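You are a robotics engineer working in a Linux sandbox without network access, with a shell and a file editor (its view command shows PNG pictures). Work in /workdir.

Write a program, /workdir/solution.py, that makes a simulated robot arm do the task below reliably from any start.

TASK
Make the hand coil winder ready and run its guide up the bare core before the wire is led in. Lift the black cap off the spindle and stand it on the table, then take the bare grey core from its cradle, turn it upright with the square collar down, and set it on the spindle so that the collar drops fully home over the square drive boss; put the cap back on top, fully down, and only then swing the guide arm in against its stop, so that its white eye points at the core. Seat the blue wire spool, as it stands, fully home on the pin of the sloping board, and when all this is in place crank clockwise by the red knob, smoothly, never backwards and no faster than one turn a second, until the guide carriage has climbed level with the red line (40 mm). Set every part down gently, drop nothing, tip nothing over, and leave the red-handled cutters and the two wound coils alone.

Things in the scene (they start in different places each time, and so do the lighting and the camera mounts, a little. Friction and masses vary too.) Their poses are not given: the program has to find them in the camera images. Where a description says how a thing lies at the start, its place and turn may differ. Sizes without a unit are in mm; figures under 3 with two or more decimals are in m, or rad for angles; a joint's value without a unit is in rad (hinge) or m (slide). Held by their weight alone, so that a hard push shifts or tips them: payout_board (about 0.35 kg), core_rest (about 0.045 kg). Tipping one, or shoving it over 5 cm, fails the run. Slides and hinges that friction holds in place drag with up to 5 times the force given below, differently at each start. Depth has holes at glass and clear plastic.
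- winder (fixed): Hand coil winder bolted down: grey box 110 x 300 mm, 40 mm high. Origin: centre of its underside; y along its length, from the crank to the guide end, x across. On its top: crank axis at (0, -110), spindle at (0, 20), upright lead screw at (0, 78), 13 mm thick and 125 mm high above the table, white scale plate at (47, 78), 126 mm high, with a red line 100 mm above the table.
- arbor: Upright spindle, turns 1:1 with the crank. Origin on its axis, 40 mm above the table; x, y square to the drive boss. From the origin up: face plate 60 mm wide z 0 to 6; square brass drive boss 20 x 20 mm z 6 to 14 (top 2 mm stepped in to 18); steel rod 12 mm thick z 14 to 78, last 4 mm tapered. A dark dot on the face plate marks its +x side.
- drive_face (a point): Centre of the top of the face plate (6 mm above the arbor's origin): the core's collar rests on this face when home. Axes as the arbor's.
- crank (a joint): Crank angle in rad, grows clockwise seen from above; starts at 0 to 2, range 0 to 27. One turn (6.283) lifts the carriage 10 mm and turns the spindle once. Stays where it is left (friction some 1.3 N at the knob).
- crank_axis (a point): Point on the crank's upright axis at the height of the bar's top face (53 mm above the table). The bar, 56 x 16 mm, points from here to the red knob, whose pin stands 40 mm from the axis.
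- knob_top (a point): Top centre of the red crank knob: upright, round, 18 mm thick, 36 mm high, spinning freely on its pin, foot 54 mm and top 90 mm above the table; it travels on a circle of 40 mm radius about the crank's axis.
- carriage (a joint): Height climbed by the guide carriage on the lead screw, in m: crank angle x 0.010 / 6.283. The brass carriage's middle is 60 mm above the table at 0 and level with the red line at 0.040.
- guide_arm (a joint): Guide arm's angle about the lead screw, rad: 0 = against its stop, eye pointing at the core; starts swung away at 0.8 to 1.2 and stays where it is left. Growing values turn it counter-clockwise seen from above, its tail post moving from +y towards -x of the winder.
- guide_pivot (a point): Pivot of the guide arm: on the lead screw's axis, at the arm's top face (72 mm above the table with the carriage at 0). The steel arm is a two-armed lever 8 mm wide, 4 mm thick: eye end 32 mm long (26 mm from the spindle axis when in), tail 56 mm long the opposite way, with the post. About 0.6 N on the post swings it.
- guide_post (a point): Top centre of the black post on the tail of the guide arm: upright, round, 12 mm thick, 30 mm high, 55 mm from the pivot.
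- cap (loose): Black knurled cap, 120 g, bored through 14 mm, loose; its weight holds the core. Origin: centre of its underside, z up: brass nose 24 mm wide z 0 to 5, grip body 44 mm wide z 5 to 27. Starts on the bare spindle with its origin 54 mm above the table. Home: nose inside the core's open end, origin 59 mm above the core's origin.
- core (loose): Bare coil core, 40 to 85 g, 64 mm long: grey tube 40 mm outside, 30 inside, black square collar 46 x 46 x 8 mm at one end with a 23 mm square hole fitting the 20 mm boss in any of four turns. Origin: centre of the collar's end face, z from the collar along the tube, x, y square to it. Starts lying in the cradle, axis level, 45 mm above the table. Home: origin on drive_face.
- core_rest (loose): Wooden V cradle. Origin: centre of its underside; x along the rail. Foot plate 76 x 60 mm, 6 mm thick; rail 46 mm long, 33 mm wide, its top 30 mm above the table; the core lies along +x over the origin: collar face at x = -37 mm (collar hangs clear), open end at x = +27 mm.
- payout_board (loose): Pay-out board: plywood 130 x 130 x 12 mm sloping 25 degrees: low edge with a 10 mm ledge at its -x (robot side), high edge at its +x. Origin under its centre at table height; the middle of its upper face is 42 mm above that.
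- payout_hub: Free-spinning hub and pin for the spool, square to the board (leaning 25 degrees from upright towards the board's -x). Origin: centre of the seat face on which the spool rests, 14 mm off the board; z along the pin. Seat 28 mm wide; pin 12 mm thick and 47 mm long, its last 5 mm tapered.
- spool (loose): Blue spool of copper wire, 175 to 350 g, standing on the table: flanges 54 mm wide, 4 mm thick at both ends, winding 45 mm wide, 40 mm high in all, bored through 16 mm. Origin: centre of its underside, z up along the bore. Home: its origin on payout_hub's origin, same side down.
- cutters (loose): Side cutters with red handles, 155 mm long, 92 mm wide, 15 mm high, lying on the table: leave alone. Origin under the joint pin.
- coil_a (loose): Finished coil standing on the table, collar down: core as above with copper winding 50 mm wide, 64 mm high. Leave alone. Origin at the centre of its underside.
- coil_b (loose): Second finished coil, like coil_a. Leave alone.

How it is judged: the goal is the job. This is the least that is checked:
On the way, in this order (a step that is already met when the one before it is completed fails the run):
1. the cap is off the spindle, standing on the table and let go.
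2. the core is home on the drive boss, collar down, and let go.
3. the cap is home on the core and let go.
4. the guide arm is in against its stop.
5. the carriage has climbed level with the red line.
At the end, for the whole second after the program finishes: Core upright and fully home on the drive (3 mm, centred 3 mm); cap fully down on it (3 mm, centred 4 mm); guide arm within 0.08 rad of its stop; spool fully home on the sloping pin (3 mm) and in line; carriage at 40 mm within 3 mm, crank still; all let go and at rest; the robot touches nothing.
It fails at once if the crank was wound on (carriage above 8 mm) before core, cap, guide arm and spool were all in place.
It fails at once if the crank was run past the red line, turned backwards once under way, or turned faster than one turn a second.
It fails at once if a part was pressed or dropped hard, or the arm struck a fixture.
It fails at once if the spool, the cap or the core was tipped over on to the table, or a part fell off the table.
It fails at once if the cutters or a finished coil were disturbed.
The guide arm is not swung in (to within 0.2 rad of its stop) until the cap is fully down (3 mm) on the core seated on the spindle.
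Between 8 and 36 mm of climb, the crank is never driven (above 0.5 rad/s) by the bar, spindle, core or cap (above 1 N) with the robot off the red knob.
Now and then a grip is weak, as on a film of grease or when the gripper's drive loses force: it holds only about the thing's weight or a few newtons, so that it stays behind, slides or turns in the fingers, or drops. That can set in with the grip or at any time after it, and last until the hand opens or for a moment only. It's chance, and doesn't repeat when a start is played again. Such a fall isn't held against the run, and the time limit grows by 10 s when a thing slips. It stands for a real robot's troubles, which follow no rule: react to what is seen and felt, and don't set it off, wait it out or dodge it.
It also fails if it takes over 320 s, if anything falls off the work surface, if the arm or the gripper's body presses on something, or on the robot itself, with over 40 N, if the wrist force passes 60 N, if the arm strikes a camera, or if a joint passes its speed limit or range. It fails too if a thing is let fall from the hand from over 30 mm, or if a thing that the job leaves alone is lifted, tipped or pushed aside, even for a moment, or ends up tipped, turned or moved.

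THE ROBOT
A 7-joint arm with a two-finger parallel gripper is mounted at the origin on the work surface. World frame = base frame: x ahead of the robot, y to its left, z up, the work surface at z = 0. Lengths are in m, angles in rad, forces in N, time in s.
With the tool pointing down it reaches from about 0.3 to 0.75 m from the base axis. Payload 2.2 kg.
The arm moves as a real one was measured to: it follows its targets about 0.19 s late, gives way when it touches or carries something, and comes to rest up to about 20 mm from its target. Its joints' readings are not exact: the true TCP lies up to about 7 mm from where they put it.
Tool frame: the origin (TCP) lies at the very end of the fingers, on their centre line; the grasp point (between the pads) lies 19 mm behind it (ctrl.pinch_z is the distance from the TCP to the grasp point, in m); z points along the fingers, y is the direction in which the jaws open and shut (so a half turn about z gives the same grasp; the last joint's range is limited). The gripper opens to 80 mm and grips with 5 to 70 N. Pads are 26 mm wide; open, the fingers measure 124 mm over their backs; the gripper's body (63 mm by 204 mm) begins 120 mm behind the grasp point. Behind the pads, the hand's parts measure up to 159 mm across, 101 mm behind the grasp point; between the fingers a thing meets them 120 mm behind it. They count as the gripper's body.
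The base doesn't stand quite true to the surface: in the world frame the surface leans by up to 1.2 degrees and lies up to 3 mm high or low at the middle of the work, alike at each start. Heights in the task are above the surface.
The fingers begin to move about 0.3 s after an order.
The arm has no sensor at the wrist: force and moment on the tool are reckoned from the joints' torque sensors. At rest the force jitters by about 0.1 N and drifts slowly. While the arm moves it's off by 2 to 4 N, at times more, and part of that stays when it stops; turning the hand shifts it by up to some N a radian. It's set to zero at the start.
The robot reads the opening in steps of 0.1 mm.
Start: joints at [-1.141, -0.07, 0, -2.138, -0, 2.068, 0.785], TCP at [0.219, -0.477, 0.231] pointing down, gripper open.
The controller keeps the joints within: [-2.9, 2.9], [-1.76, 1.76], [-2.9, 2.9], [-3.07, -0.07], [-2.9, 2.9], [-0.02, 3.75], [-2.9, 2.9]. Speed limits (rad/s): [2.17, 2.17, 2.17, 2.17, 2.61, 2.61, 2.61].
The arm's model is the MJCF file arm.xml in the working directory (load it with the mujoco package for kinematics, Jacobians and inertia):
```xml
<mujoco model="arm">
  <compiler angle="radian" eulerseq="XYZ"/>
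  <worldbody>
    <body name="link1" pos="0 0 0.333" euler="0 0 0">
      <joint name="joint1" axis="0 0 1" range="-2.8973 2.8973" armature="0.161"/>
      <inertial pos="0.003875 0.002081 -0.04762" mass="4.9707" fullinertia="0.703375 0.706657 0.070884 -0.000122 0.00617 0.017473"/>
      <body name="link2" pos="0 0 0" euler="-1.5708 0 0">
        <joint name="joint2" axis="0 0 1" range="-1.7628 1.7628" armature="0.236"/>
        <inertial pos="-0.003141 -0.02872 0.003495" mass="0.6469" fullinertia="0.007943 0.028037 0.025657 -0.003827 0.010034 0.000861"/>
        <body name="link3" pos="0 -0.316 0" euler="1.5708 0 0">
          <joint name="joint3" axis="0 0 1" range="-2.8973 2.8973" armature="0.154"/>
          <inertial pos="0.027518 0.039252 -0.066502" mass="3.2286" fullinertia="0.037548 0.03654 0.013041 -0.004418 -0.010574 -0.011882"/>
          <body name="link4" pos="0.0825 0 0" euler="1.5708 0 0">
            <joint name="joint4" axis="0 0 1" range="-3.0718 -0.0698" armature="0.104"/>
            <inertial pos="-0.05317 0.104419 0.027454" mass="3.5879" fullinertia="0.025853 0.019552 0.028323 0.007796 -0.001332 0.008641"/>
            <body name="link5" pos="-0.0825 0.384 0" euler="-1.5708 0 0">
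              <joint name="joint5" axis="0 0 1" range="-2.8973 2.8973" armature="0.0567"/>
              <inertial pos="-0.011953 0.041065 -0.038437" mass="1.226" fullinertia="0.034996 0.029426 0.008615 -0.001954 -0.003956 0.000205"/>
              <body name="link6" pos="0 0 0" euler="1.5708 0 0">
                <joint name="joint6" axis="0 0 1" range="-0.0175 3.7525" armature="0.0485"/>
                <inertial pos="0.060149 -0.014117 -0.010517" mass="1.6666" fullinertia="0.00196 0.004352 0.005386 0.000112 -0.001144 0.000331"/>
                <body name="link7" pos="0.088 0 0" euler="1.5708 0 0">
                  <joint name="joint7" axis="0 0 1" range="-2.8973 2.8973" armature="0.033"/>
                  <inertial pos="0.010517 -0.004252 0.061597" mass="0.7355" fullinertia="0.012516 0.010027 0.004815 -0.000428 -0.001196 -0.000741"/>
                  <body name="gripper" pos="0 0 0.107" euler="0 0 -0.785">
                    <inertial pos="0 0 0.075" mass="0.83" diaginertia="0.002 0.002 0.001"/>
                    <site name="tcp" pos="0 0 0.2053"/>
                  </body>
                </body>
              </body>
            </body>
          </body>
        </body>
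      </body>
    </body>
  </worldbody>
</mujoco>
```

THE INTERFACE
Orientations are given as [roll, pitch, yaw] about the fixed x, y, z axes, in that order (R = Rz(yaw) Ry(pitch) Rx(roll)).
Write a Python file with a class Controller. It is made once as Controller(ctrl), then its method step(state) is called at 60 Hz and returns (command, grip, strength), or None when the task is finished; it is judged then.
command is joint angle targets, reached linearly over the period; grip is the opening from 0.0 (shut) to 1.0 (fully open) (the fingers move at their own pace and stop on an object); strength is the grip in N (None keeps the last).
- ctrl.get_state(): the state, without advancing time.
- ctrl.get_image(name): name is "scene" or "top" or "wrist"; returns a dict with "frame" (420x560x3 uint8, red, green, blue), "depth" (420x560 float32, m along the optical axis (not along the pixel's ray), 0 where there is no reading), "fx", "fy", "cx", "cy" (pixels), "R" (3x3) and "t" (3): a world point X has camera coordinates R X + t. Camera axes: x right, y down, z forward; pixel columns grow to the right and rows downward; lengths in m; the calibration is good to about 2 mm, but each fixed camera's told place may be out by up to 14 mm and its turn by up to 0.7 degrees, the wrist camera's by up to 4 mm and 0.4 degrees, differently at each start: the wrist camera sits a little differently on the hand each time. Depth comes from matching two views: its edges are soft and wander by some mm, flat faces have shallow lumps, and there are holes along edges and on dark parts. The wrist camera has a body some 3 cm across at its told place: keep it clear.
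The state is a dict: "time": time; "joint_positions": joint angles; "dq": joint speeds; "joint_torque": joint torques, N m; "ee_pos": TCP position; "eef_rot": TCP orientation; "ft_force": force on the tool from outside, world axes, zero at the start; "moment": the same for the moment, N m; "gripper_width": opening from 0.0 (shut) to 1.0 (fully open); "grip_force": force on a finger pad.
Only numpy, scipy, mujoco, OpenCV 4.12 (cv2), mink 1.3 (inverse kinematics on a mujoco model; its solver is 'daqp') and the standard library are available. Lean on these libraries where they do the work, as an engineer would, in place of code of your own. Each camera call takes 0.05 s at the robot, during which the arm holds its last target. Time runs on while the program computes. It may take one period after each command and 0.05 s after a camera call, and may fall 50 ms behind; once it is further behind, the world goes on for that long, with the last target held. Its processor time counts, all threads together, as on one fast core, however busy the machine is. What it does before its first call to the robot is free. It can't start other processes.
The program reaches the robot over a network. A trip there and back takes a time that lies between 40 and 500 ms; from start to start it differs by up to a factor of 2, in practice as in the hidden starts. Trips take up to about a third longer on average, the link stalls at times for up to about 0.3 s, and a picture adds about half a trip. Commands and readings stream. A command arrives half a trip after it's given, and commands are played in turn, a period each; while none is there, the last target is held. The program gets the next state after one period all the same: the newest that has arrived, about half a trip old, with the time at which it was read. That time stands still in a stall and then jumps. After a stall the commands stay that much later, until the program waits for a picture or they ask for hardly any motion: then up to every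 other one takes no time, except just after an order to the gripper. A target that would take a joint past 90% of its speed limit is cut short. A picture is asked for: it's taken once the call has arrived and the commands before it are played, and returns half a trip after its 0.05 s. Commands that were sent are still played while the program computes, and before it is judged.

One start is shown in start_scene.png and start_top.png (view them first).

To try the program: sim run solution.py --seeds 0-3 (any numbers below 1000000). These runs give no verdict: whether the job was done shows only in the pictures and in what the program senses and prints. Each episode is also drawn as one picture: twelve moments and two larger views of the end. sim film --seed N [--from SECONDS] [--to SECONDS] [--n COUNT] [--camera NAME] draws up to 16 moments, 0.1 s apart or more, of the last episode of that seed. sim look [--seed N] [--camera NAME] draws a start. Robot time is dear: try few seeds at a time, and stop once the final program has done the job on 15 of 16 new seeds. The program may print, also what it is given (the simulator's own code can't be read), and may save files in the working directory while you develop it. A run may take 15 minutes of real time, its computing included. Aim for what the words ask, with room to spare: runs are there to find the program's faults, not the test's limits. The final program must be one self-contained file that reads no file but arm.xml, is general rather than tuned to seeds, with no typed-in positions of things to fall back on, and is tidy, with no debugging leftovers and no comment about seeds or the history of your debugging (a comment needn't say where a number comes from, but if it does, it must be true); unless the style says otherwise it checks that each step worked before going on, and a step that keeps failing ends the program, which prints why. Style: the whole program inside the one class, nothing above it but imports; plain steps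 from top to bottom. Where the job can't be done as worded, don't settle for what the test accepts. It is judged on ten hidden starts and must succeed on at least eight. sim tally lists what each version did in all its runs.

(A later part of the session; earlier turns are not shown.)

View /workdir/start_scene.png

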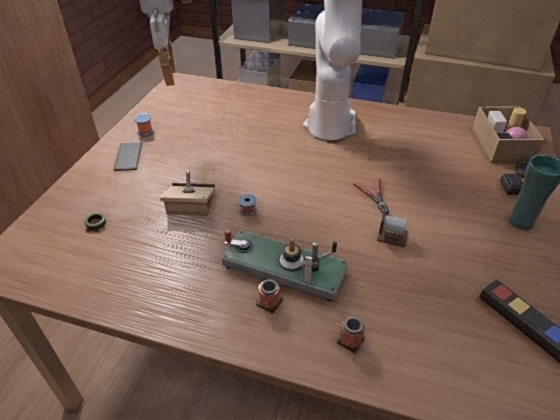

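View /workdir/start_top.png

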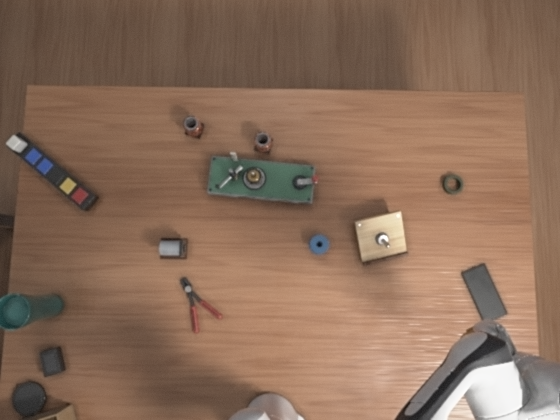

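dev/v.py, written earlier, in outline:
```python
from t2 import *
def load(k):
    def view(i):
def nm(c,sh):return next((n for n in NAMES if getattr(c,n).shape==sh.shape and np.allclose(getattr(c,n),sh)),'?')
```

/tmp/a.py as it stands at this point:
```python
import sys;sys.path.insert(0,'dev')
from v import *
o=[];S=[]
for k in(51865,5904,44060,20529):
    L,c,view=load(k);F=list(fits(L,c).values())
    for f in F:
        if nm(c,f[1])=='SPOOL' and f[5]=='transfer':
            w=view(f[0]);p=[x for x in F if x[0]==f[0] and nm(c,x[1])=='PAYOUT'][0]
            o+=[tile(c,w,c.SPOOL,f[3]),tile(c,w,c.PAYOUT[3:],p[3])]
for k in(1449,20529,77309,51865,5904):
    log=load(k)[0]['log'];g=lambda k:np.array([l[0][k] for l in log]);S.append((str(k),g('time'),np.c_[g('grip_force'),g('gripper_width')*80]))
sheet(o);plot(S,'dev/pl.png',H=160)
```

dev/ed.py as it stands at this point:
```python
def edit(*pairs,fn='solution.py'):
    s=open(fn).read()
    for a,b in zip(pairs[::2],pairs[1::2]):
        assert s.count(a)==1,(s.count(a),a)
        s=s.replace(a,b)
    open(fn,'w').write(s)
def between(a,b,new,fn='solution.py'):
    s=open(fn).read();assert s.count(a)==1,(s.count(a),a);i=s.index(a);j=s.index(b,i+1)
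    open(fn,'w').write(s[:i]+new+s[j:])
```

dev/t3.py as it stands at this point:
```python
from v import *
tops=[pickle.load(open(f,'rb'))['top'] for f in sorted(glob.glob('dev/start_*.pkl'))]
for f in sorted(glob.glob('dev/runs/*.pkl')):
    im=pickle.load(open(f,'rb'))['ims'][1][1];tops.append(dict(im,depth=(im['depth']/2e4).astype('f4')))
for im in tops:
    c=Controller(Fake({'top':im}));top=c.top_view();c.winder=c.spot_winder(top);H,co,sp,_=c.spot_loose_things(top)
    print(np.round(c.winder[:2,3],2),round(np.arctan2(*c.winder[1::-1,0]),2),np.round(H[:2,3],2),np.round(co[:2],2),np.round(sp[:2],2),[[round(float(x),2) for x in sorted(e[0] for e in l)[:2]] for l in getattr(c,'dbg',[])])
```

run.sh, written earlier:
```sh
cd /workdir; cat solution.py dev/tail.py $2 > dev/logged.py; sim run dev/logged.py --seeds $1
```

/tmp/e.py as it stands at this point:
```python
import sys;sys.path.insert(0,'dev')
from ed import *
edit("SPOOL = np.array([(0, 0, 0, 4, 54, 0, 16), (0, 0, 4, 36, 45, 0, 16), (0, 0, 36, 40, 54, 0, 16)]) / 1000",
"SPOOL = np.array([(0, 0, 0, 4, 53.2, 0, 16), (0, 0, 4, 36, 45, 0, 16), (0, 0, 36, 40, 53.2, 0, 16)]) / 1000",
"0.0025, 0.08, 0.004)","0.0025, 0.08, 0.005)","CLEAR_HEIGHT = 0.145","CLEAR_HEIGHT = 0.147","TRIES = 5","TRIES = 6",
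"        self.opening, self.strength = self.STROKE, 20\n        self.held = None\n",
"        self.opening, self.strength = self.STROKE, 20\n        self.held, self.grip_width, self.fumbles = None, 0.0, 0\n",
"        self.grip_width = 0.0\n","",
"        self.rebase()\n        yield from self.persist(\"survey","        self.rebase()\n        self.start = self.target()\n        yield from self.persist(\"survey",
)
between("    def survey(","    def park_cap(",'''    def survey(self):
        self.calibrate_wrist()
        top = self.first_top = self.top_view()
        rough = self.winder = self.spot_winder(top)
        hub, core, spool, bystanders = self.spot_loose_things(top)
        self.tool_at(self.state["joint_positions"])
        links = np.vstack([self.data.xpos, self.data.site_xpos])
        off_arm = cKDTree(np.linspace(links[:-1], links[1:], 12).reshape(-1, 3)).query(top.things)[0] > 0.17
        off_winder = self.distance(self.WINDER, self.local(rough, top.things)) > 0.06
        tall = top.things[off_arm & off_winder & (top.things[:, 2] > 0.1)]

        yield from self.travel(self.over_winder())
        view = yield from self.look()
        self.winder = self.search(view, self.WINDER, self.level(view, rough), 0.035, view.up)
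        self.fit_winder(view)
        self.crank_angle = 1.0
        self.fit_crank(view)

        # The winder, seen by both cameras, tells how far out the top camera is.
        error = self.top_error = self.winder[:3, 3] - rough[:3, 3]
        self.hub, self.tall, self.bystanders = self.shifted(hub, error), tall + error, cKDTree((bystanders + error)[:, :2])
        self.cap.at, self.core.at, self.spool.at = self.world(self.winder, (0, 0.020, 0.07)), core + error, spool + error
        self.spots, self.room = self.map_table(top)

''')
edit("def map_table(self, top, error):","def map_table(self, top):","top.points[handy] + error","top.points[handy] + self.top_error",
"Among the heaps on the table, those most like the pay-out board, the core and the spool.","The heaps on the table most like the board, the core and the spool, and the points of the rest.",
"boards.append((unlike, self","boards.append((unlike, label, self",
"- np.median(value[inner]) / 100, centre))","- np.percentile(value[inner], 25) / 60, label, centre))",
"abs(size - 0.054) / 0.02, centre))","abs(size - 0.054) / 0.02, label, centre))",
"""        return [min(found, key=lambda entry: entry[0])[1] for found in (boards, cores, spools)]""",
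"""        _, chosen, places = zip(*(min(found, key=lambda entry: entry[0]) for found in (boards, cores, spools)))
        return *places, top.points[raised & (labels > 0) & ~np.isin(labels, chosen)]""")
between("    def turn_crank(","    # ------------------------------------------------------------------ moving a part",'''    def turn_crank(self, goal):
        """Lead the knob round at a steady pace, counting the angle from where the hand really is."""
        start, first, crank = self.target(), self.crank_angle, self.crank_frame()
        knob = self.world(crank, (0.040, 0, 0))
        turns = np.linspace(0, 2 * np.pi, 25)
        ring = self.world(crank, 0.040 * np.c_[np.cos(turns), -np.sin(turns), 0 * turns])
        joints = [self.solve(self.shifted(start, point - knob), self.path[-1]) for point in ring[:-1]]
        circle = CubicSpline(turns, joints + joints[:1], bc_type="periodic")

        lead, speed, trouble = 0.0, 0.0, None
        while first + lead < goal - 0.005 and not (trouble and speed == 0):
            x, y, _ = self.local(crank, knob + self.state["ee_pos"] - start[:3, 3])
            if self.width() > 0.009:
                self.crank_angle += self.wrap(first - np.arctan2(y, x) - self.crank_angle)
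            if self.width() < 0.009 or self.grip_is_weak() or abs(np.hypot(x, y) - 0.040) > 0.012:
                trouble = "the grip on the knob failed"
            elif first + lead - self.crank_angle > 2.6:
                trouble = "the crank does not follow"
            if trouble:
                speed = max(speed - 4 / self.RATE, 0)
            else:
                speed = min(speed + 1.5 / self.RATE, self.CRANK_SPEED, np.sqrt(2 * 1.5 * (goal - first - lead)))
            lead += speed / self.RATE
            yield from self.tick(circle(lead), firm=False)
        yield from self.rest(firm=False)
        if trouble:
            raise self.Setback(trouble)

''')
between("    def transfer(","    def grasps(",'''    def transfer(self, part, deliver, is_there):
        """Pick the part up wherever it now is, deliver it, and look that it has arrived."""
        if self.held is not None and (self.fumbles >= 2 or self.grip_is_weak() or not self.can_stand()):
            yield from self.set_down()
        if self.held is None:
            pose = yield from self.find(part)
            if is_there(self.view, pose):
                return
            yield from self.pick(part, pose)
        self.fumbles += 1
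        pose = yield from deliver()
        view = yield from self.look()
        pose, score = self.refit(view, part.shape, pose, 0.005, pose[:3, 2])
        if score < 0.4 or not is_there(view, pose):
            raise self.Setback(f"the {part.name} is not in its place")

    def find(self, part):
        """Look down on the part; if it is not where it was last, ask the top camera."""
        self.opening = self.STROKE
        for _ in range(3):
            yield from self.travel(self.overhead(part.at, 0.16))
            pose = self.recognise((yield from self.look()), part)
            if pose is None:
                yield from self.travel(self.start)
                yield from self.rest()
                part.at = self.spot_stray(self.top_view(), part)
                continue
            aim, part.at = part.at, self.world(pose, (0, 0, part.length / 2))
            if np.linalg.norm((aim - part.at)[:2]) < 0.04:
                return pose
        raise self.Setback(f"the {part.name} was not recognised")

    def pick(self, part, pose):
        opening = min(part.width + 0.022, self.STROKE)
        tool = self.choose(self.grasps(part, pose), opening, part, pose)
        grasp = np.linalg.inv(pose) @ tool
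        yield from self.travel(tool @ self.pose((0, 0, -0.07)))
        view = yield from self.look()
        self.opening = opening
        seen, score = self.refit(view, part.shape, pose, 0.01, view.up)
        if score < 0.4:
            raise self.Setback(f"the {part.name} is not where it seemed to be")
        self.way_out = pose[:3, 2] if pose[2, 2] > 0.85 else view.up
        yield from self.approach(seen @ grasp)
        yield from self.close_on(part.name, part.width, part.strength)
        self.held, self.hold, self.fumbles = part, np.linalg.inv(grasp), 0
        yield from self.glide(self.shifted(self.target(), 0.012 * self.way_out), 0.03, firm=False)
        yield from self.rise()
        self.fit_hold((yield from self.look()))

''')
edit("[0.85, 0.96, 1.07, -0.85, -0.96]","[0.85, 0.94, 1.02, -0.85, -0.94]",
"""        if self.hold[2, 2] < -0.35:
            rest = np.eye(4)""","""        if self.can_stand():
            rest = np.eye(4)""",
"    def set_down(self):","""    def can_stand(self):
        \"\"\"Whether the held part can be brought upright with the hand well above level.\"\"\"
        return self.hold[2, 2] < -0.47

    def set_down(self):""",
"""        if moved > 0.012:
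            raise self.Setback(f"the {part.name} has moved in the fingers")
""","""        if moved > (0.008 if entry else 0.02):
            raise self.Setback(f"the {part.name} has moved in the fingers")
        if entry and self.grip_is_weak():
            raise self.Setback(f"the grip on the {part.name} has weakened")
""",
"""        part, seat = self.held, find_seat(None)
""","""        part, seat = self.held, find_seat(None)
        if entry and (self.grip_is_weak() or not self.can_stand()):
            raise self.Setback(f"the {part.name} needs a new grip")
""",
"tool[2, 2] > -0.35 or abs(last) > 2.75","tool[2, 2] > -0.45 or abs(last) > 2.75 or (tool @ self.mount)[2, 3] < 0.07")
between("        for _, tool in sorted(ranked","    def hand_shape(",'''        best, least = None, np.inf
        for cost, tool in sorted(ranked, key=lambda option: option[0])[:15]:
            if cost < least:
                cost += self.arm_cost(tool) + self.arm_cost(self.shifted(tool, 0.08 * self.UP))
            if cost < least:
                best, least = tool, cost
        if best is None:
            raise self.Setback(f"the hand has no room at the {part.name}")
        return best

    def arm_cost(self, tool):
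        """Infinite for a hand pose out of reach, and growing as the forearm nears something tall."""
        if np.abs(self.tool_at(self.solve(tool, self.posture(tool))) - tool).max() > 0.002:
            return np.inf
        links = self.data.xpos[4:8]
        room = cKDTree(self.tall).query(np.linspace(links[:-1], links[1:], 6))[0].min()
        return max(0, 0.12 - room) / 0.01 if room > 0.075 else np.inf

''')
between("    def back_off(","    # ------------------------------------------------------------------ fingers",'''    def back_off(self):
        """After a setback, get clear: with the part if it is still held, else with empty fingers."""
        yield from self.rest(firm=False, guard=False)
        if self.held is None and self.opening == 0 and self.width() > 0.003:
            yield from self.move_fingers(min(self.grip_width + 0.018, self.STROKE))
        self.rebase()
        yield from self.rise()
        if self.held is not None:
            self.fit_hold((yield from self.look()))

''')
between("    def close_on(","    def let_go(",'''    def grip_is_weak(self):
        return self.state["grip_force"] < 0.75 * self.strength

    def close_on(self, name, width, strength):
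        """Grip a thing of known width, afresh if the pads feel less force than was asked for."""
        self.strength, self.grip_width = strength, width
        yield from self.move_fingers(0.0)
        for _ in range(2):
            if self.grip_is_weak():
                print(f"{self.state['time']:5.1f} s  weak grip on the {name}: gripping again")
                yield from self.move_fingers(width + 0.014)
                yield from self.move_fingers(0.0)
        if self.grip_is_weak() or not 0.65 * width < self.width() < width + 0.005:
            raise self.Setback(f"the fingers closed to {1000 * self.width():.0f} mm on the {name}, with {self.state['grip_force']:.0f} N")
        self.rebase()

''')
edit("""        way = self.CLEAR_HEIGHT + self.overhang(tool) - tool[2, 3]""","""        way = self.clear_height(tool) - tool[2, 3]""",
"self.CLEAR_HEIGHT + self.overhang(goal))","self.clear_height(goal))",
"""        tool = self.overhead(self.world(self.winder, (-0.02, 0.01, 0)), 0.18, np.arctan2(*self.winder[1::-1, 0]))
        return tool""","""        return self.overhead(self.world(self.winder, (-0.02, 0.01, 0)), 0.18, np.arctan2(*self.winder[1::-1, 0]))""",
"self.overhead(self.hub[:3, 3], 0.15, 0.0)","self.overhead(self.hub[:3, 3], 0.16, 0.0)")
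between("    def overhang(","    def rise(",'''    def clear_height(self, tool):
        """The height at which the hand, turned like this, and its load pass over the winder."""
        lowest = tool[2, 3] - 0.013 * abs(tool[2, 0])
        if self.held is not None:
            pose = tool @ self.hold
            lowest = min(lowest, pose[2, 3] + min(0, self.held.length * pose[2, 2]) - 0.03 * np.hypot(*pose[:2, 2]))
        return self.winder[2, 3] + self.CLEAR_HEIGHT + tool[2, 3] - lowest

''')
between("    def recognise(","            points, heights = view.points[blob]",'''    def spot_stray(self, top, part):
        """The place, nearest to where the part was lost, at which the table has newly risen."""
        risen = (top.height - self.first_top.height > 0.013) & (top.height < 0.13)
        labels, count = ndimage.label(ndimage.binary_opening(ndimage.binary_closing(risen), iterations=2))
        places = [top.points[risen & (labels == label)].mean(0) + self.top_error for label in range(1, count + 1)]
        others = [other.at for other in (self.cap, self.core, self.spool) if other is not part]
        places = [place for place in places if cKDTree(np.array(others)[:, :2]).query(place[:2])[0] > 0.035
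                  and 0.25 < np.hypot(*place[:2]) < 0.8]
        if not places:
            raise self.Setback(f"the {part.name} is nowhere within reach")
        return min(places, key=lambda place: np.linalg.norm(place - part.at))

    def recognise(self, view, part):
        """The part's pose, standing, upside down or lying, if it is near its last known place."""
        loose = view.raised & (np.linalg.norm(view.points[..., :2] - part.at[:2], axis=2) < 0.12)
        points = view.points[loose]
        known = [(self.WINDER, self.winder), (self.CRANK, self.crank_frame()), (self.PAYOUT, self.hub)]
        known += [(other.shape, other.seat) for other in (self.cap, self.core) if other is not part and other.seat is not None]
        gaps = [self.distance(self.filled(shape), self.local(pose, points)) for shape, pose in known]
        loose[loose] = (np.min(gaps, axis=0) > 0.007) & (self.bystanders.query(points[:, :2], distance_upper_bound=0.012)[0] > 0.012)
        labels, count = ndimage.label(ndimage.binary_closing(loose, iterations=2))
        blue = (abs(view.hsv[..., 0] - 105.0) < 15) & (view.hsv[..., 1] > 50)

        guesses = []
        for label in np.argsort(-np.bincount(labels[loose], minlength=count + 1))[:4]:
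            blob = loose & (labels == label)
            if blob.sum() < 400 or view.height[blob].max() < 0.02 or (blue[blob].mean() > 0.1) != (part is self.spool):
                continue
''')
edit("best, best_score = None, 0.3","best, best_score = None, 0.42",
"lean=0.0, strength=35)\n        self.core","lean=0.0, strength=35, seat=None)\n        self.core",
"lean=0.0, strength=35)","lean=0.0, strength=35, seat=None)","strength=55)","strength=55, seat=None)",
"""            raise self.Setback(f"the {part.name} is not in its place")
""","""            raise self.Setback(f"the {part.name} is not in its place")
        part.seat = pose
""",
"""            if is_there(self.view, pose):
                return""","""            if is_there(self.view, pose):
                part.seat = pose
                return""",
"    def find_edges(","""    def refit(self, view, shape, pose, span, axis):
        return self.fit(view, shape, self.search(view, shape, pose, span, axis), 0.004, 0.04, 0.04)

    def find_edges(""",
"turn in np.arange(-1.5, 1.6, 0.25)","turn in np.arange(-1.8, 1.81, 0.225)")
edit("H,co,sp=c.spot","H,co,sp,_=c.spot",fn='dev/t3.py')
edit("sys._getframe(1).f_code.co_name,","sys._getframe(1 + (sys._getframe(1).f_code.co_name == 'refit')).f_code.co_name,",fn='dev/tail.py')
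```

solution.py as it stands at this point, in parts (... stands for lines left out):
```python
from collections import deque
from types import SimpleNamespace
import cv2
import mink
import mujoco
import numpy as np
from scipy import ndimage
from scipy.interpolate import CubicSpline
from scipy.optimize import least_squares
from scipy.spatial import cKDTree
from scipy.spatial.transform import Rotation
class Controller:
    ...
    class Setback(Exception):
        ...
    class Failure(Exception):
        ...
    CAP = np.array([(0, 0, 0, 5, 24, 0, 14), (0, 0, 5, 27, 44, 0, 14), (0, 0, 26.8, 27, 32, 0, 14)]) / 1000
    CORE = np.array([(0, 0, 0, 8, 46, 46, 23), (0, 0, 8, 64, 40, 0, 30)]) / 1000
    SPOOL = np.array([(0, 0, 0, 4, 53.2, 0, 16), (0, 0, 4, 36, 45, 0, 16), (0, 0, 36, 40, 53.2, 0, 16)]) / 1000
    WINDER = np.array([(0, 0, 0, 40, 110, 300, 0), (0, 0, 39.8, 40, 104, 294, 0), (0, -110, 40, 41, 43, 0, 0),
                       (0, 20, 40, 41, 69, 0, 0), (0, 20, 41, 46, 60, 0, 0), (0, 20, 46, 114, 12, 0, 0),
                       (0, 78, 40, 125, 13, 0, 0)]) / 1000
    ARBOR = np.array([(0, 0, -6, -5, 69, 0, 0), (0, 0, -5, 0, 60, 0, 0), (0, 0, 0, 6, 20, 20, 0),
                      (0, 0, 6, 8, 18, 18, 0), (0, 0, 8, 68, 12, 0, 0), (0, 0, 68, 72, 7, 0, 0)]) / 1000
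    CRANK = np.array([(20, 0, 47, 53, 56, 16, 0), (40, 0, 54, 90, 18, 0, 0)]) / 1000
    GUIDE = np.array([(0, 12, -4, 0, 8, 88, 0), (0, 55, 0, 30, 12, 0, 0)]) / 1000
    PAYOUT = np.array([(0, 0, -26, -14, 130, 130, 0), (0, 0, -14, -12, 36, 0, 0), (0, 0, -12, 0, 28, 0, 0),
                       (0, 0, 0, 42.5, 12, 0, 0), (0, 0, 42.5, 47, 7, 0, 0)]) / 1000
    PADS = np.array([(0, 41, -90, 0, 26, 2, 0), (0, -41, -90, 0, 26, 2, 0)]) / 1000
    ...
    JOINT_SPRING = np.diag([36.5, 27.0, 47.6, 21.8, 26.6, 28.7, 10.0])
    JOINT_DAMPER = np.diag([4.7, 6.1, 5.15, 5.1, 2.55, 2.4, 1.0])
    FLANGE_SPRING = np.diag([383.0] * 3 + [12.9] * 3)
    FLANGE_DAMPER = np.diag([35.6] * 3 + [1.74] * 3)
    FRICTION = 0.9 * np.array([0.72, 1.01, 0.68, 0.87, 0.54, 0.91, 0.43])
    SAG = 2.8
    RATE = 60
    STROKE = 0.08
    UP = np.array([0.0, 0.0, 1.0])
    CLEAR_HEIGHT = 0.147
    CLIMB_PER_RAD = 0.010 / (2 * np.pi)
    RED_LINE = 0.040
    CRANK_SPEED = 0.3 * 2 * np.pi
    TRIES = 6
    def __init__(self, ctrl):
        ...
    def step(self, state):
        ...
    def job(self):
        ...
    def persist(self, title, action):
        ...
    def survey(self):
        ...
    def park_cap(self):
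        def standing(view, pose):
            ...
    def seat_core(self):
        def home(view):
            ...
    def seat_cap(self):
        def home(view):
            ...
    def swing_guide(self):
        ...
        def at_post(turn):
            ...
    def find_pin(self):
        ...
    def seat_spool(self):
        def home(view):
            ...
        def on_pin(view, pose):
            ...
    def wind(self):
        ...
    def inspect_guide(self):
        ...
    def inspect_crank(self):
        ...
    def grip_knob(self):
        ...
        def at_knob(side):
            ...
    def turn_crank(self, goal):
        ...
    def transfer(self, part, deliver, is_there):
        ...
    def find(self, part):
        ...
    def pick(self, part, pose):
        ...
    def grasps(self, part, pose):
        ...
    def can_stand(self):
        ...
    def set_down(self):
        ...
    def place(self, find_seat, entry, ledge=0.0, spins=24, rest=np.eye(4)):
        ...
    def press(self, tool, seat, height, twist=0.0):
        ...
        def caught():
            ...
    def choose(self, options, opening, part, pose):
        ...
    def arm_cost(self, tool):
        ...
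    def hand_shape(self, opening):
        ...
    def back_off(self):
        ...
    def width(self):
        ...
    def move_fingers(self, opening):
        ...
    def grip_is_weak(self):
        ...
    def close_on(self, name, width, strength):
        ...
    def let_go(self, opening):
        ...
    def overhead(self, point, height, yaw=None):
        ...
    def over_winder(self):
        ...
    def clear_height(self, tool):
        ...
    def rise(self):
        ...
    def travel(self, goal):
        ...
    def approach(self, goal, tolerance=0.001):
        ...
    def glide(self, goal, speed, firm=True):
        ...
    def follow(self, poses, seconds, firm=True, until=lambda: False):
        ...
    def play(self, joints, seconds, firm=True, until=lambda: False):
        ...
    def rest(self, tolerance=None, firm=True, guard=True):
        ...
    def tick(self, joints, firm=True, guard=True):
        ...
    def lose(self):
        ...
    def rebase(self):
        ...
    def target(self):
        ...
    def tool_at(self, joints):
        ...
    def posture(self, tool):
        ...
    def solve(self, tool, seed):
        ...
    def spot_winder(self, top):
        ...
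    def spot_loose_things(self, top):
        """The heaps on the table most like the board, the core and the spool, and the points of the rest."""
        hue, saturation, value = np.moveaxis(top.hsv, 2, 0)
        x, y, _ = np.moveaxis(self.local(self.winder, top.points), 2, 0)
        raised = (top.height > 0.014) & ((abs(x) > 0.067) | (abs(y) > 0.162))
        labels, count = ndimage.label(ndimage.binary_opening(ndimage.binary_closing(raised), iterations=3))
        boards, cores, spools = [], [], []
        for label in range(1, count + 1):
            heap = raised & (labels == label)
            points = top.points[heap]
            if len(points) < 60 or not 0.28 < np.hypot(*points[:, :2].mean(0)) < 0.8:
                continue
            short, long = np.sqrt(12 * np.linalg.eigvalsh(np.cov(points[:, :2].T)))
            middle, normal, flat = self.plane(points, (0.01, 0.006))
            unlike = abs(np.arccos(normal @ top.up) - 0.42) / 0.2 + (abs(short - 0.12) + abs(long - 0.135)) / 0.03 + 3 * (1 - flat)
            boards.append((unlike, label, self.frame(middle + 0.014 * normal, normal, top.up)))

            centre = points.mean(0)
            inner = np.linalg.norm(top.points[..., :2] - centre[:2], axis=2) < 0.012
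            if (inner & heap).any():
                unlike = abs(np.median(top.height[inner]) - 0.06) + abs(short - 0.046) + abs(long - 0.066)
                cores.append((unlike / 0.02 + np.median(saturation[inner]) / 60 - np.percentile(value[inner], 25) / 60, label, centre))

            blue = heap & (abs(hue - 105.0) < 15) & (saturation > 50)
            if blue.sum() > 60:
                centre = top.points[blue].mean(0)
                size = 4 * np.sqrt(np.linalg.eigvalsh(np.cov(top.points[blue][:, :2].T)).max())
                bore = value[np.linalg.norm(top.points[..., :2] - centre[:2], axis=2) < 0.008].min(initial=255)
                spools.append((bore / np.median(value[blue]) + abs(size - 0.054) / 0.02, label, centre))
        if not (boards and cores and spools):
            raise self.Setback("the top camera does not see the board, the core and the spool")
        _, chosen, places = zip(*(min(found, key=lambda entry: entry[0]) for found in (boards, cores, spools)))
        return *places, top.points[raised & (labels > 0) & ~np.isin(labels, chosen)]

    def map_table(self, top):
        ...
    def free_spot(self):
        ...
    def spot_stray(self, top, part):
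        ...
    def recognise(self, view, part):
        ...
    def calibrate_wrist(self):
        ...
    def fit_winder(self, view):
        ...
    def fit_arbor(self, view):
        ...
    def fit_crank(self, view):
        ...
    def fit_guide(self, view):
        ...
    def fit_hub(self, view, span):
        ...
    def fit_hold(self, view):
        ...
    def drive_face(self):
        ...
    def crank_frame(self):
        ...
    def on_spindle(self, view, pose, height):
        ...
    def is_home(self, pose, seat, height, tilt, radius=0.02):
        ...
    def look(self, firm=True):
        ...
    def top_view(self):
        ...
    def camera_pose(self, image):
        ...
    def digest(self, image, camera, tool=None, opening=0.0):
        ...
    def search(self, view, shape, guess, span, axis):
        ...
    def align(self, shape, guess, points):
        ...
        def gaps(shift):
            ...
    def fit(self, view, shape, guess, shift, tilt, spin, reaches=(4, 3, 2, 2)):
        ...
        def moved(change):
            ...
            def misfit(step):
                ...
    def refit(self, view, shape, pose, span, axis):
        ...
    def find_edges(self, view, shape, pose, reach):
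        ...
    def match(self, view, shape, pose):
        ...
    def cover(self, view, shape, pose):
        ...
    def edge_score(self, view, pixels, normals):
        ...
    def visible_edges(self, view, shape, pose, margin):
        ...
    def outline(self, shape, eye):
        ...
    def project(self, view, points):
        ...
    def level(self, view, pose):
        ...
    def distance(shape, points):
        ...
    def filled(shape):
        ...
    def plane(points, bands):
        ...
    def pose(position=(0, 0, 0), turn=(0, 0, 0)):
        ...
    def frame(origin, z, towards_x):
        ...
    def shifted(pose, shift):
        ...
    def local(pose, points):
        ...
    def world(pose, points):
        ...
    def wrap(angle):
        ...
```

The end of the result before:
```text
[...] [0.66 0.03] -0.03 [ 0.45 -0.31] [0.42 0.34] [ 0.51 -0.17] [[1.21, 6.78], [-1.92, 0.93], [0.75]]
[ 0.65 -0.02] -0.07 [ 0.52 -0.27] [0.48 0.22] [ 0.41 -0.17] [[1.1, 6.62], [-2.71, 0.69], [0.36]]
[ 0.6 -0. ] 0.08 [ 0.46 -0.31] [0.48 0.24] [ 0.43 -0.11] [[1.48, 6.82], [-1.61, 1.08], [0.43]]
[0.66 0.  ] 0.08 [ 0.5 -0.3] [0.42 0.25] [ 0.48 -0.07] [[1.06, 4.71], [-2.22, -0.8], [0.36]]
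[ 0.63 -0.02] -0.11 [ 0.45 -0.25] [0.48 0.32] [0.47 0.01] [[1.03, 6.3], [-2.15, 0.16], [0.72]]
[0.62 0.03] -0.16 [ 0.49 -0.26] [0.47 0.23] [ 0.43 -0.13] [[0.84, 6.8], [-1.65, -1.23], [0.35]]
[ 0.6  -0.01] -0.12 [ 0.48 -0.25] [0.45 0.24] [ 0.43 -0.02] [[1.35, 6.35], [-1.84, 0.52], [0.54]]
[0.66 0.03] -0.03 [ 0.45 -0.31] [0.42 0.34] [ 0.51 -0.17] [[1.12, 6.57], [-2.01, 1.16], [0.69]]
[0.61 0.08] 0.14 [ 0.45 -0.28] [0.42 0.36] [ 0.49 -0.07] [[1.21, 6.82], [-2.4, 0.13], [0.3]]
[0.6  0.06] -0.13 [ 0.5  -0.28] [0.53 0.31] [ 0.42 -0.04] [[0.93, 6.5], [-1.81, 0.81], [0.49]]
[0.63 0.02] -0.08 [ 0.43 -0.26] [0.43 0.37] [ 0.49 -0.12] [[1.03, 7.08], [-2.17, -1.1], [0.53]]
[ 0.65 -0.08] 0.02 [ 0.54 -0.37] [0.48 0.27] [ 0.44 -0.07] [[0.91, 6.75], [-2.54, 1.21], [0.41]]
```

```bash
cd /workdir; cat > /tmp/a.py <<'E'
import sys;sys.path.insert(0,'dev')
from v import *
from scipy import ndimage
import collections
tops=[pickle.load(open(f,'rb'))['top'] for f in sorted(glob.glob('dev/start_*.pkl'))]
for f in sorted(glob.glob('dev/runs/*.pkl')):
    im=pickle.load(open(f,'rb'))['ims'][1][1];tops.append(dict(im,depth=(im['depth']/2e4).astype('f4')))
R=collections.defaultdict(list)
for im in tops:
    c=Controller(Fake({'top':im}));top=c.top_view();c.winder=c.spot_winder(top)
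    hue,sat,val=np.moveaxis(top.hsv,2,0);x,y,_=np.moveaxis(c.local(c.winder,top.points),2,0)
    raised=(top.height>.014)&((abs(x)>.067)|(abs(y)>.162));labels,count=ndimage.label(ndimage.binary_opening(ndimage.binary_closing(raised),iterations=3))
    for l in range(1,count+1):
        h=raised&(labels==l);p=top.points[h];m=p.mean(0)
        if len(p)<60 or not .28<np.hypot(*m[:2])<.85:continue
        sh,lo=np.sqrt(12*np.linalg.eigvalsh(np.cov(p[:,:2].T)));inner=np.linalg.norm(top.points[...,:2]-m[:2],axis=2)<.012
        if lo>.12 or not inner.any():continue
        k='coil' if m[0]>.68 and abs(m[1])<.3 else 'core' if .15<m[1]<.45 else 'spool' if abs(m[1])<.25 else str(np.round(m[:2]/.08).astype(int))
        R[k].append([np.median(top.height[inner])*1e3,np.percentile(top.height[h],80)*1e3,sh*1e3,lo*1e3,np.median(sat[inner]),np.percentile(val[inner],25)])
for k,v in R.items():print(k,len(v),np.min(v,0).round(),np.max(v,0).round())
E
python /tmp/a.py
```

```text
coil 34 [19. 45. 37. 51. 25. 30.] [39. 51. 54. 67. 73. 58.]
core 17 [ 58.  59.  42.  70.   1. 135.] [ 66.  65.  55.  83.   9. 191.]
spool 17 [25. 34. 41. 46. 55. 60.] [ 38.  39.  49.  55. 102.  94.]
[4 8] 17 [165. 171.  67.  76.  29.  90.] [170. 178.  74. 101.  95. 209.]
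[ 4 -5] 1 [401. 401.   5.  25.  26. 104.] [401. 401.   5.  25.  26. 104.]
[2 8] 11 [29. 29. 48. 63.  1. 79.] [ 34.  34.  56.  72.   9. 203.]
[0 8] 8 [15. 16. 16. 21.  0. 50.] [ 50.  62.  23.  71.  80. 112.]
[2 7] 6 [28. 29. 53. 67.  4. 60.] [33. 32. 59. 73.  4. 71.]
[1 8] 7 [14. 16. 18. 31.  2. 49.] [ 19.  18.  32.  60.   5. 111.]
[0 7] 11 [32. 58. 13. 28. 82. 76.] [ 72.  68.  47. 116. 124. 129.]
[ 5 -7] 1 [16. 17. 27. 37.  4. 63.] [16. 17. 27. 37.  4. 63.]
```

```bash
cd /workdir; cat > /tmp/e.py <<'E'
import sys;sys.path.insert(0,'dev')
from ed import *
between("                unlike = abs(np.median(top.height[inner])","\n            blue = heap",'''                unlike = abs(np.median(top.height[inner]) - 0.062) / 0.006 + (abs(short - 0.048) + abs(long - 0.076)) / 0.02
                cores.append((unlike + np.median(saturation[inner]) / 30, label, centre))
''')
E
python /tmp/e.py; python dev/t3.py | cut -c1-70
cat > dev/fault.py <<'E'

Logged = Controller
class Controller(Logged):
    # (part held, phase substring, ticks into the phase)
    PLANS = {
        44060: [('cap', 'set_down/place/travel/play', 50), ('spool', 'place/approach/glide', 5)],
        20529: [('core', 'place/travel/play', 70), (None, 'turn_crank', 400)],
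        51865: [('core', 'place/look', 5), ('spool', 'place/travel/play', 35)],
        5904: [('cap', 'seat_cap/transfer/place/look', 5), ('core', 'pick/look', 5)],
    }
    def step(s, st):
        r = Logged.step(s, st)
        if r is None: return r
        if not hasattr(s, 'todo'):
            s.todo = {k: 0 for k in s.PLANS.get(int(abs(s.L['ims'][1][1]['t'][0]) * 1e7 % 1e5), [])}; s.left = 0
        for k in list(s.todo):
            if s.L['log'][-1][8] == k[0] and k[1] in s.L['log'][-1][7]:
                s.todo[k] += 1
                if s.todo[k] > k[2]:
                    del s.todo[k]; s.left = 20 if k[0] else 45; print('   INJECT', k, st['time'], st['ee_pos'])
        if s.left:
            s.left -= 1
            return r[0], (s.grip_width + (0.006 if s.held else .03)) / 0.08, r[2]
        return r
E
time sh dev/run.sh 1-2 dev/fault.py
```

```text
[0.6  0.06] -0.13 [ 0.5  -0.28] [0.53 0.31] [ 0.42 -0.04] []
[ 0.65 -0.08] 0.03 [ 0.54 -0.37] [0.47 0.28] [ 0.44 -0.07] []
[0.61 0.08] 0.14 [ 0.45 -0.28] [0.43 0.36] [ 0.49 -0.07] []
[ 0.6  -0.01] -0.13 [ 0.48 -0.25] [0.45 0.24] [ 0.43 -0.02] []
[0.63 0.02] -0.07 [ 0.43 -0.26] [0.43 0.37] [ 0.49 -0.13] []
[0.66 0.03] -0.03 [ 0.45 -0.31] [0.42 0.34] [ 0.51 -0.17] []
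[ 0.65 -0.02] -0.07 [ 0.52 -0.27] [0.48 0.22] [ 0.41 -0.17] []
[ 0.6 -0. ] 0.08 [ 0.46 -0.31] [0.48 0.24] [ 0.43 -0.11] []
[0.66 0.  ] 0.08 [ 0.5 -0.3] [0.42 0.25] [ 0.48 -0.07] []
[ 0.63 -0.02] -0.11 [ 0.45 -0.25] [0.48 0.32] [0.47 0.01] []
[0.62 0.03] -0.16 [ 0.49 -0.26] [0.47 0.23] [ 0.43 -0.13] []
[ 0.6  -0.01] -0.12 [ 0.48 -0.25] [0.45 0.24] [ 0.43 -0.02] []
[0.66 0.03] -0.03 [ 0.45 -0.31] [0.42 0.34] [ 0.51 -0.17] []
[0.61 0.08] 0.14 [ 0.45 -0.28] [0.42 0.36] [ 0.49 -0.07] []
[0.6  0.06] -0.13 [ 0.5  -0.28] [0.53 0.31] [ 0.42 -0.04] []
[0.63 0.02] -0.08 [ 0.43 -0.26] [0.43 0.37] [ 0.49 -0.12] []
[ 0.65 -0.08] 0.02 [ 0.54 -0.37] [0.48 0.27] [ 0.44 -0.07] []
seed 1: stopped at 305.27 s: the program stopped with an error, or used up its computing time (305.27 s, 10.21 s of it while the program computed)
  peaks (forces smoothed over 0.04 s; joint_speed as a share of its limit): {'wrist_N': 11.3, 'joint_speed': 0.65}
  printed:
    Traceback (most recent call last):
      File "/workdir/dev/logged.py", line 1180, in step
        r = Logged.step(s, st)
      File "/workdir/dev/logged.py", line 1167, in step
        pickle.dump(s.L, open(s.fn, 'wb'))
        ~~~~~~~~~~~^^^^^^^^^^^^^^^^^^^^^^^
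    OSError: [Errno 27] File too large
      4.9 s  done: survey the table
       INJECT ('cap', 'set_down/place/travel/play', 50) 17.325 [0.5412435  0.06737333 0.155899  ]
     18.5 s  setback: the cap slipped from the fingers
    /workdir/dev/runs/44060.pkl
    109.2 s  setback: the cap is not in its place
    163.7 s  done: stand the cap on the table
    204.2 s  done: set the core on the spindle
    231.2 s  done: put the cap back
    252.3 s  done: swing the guide arm in
    255.2 s  done: find the pay-out pin
       INJECT ('spool', 'place/approach/glide', 5) 271.2667 [ 0.41354077 -0.27969161  0.1203857 ]
    272.5 s  setback: the spool slipped from the fingers
seed 2: ran (58.25 s, 5.19 s of it while the program computed)
  peaks (forces smoothed over 0.04 s; joint_speed as a share of its limit): {'wrist_N': 3.16, 'joint_speed': 0.56}
  printed:
      4.9 s  done: survey the table
     26.8 s  done: stand the cap on the table
    /workdir/dev/runs/20529.pkl
       INJECT ('core', 'place/travel/play', 70) 41.85 [0.47639694 0.19084757 0.16563136]
     43.0 s  setback: the core slipped from the fingers
     47.9 s  setback: the hand has no room at the core
     50.0 s  setback: the hand has no room at the core
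     52.1 s  setback: the hand has no room at the core
     54.2 s  setback: the hand has no room at the core
     56.2 s  setback: the hand has no room at the core
    Stopped at 56 s: could not set the core on the spindle in 6 tries
seed 1 drawn, picture: /workdir/pics/film_22_1.png
seed 2 drawn, picture: /workdir/pics/film_22_2.png
2 run

real	7m57.865s
user	0m0.056s
sys	0m0.016s
```

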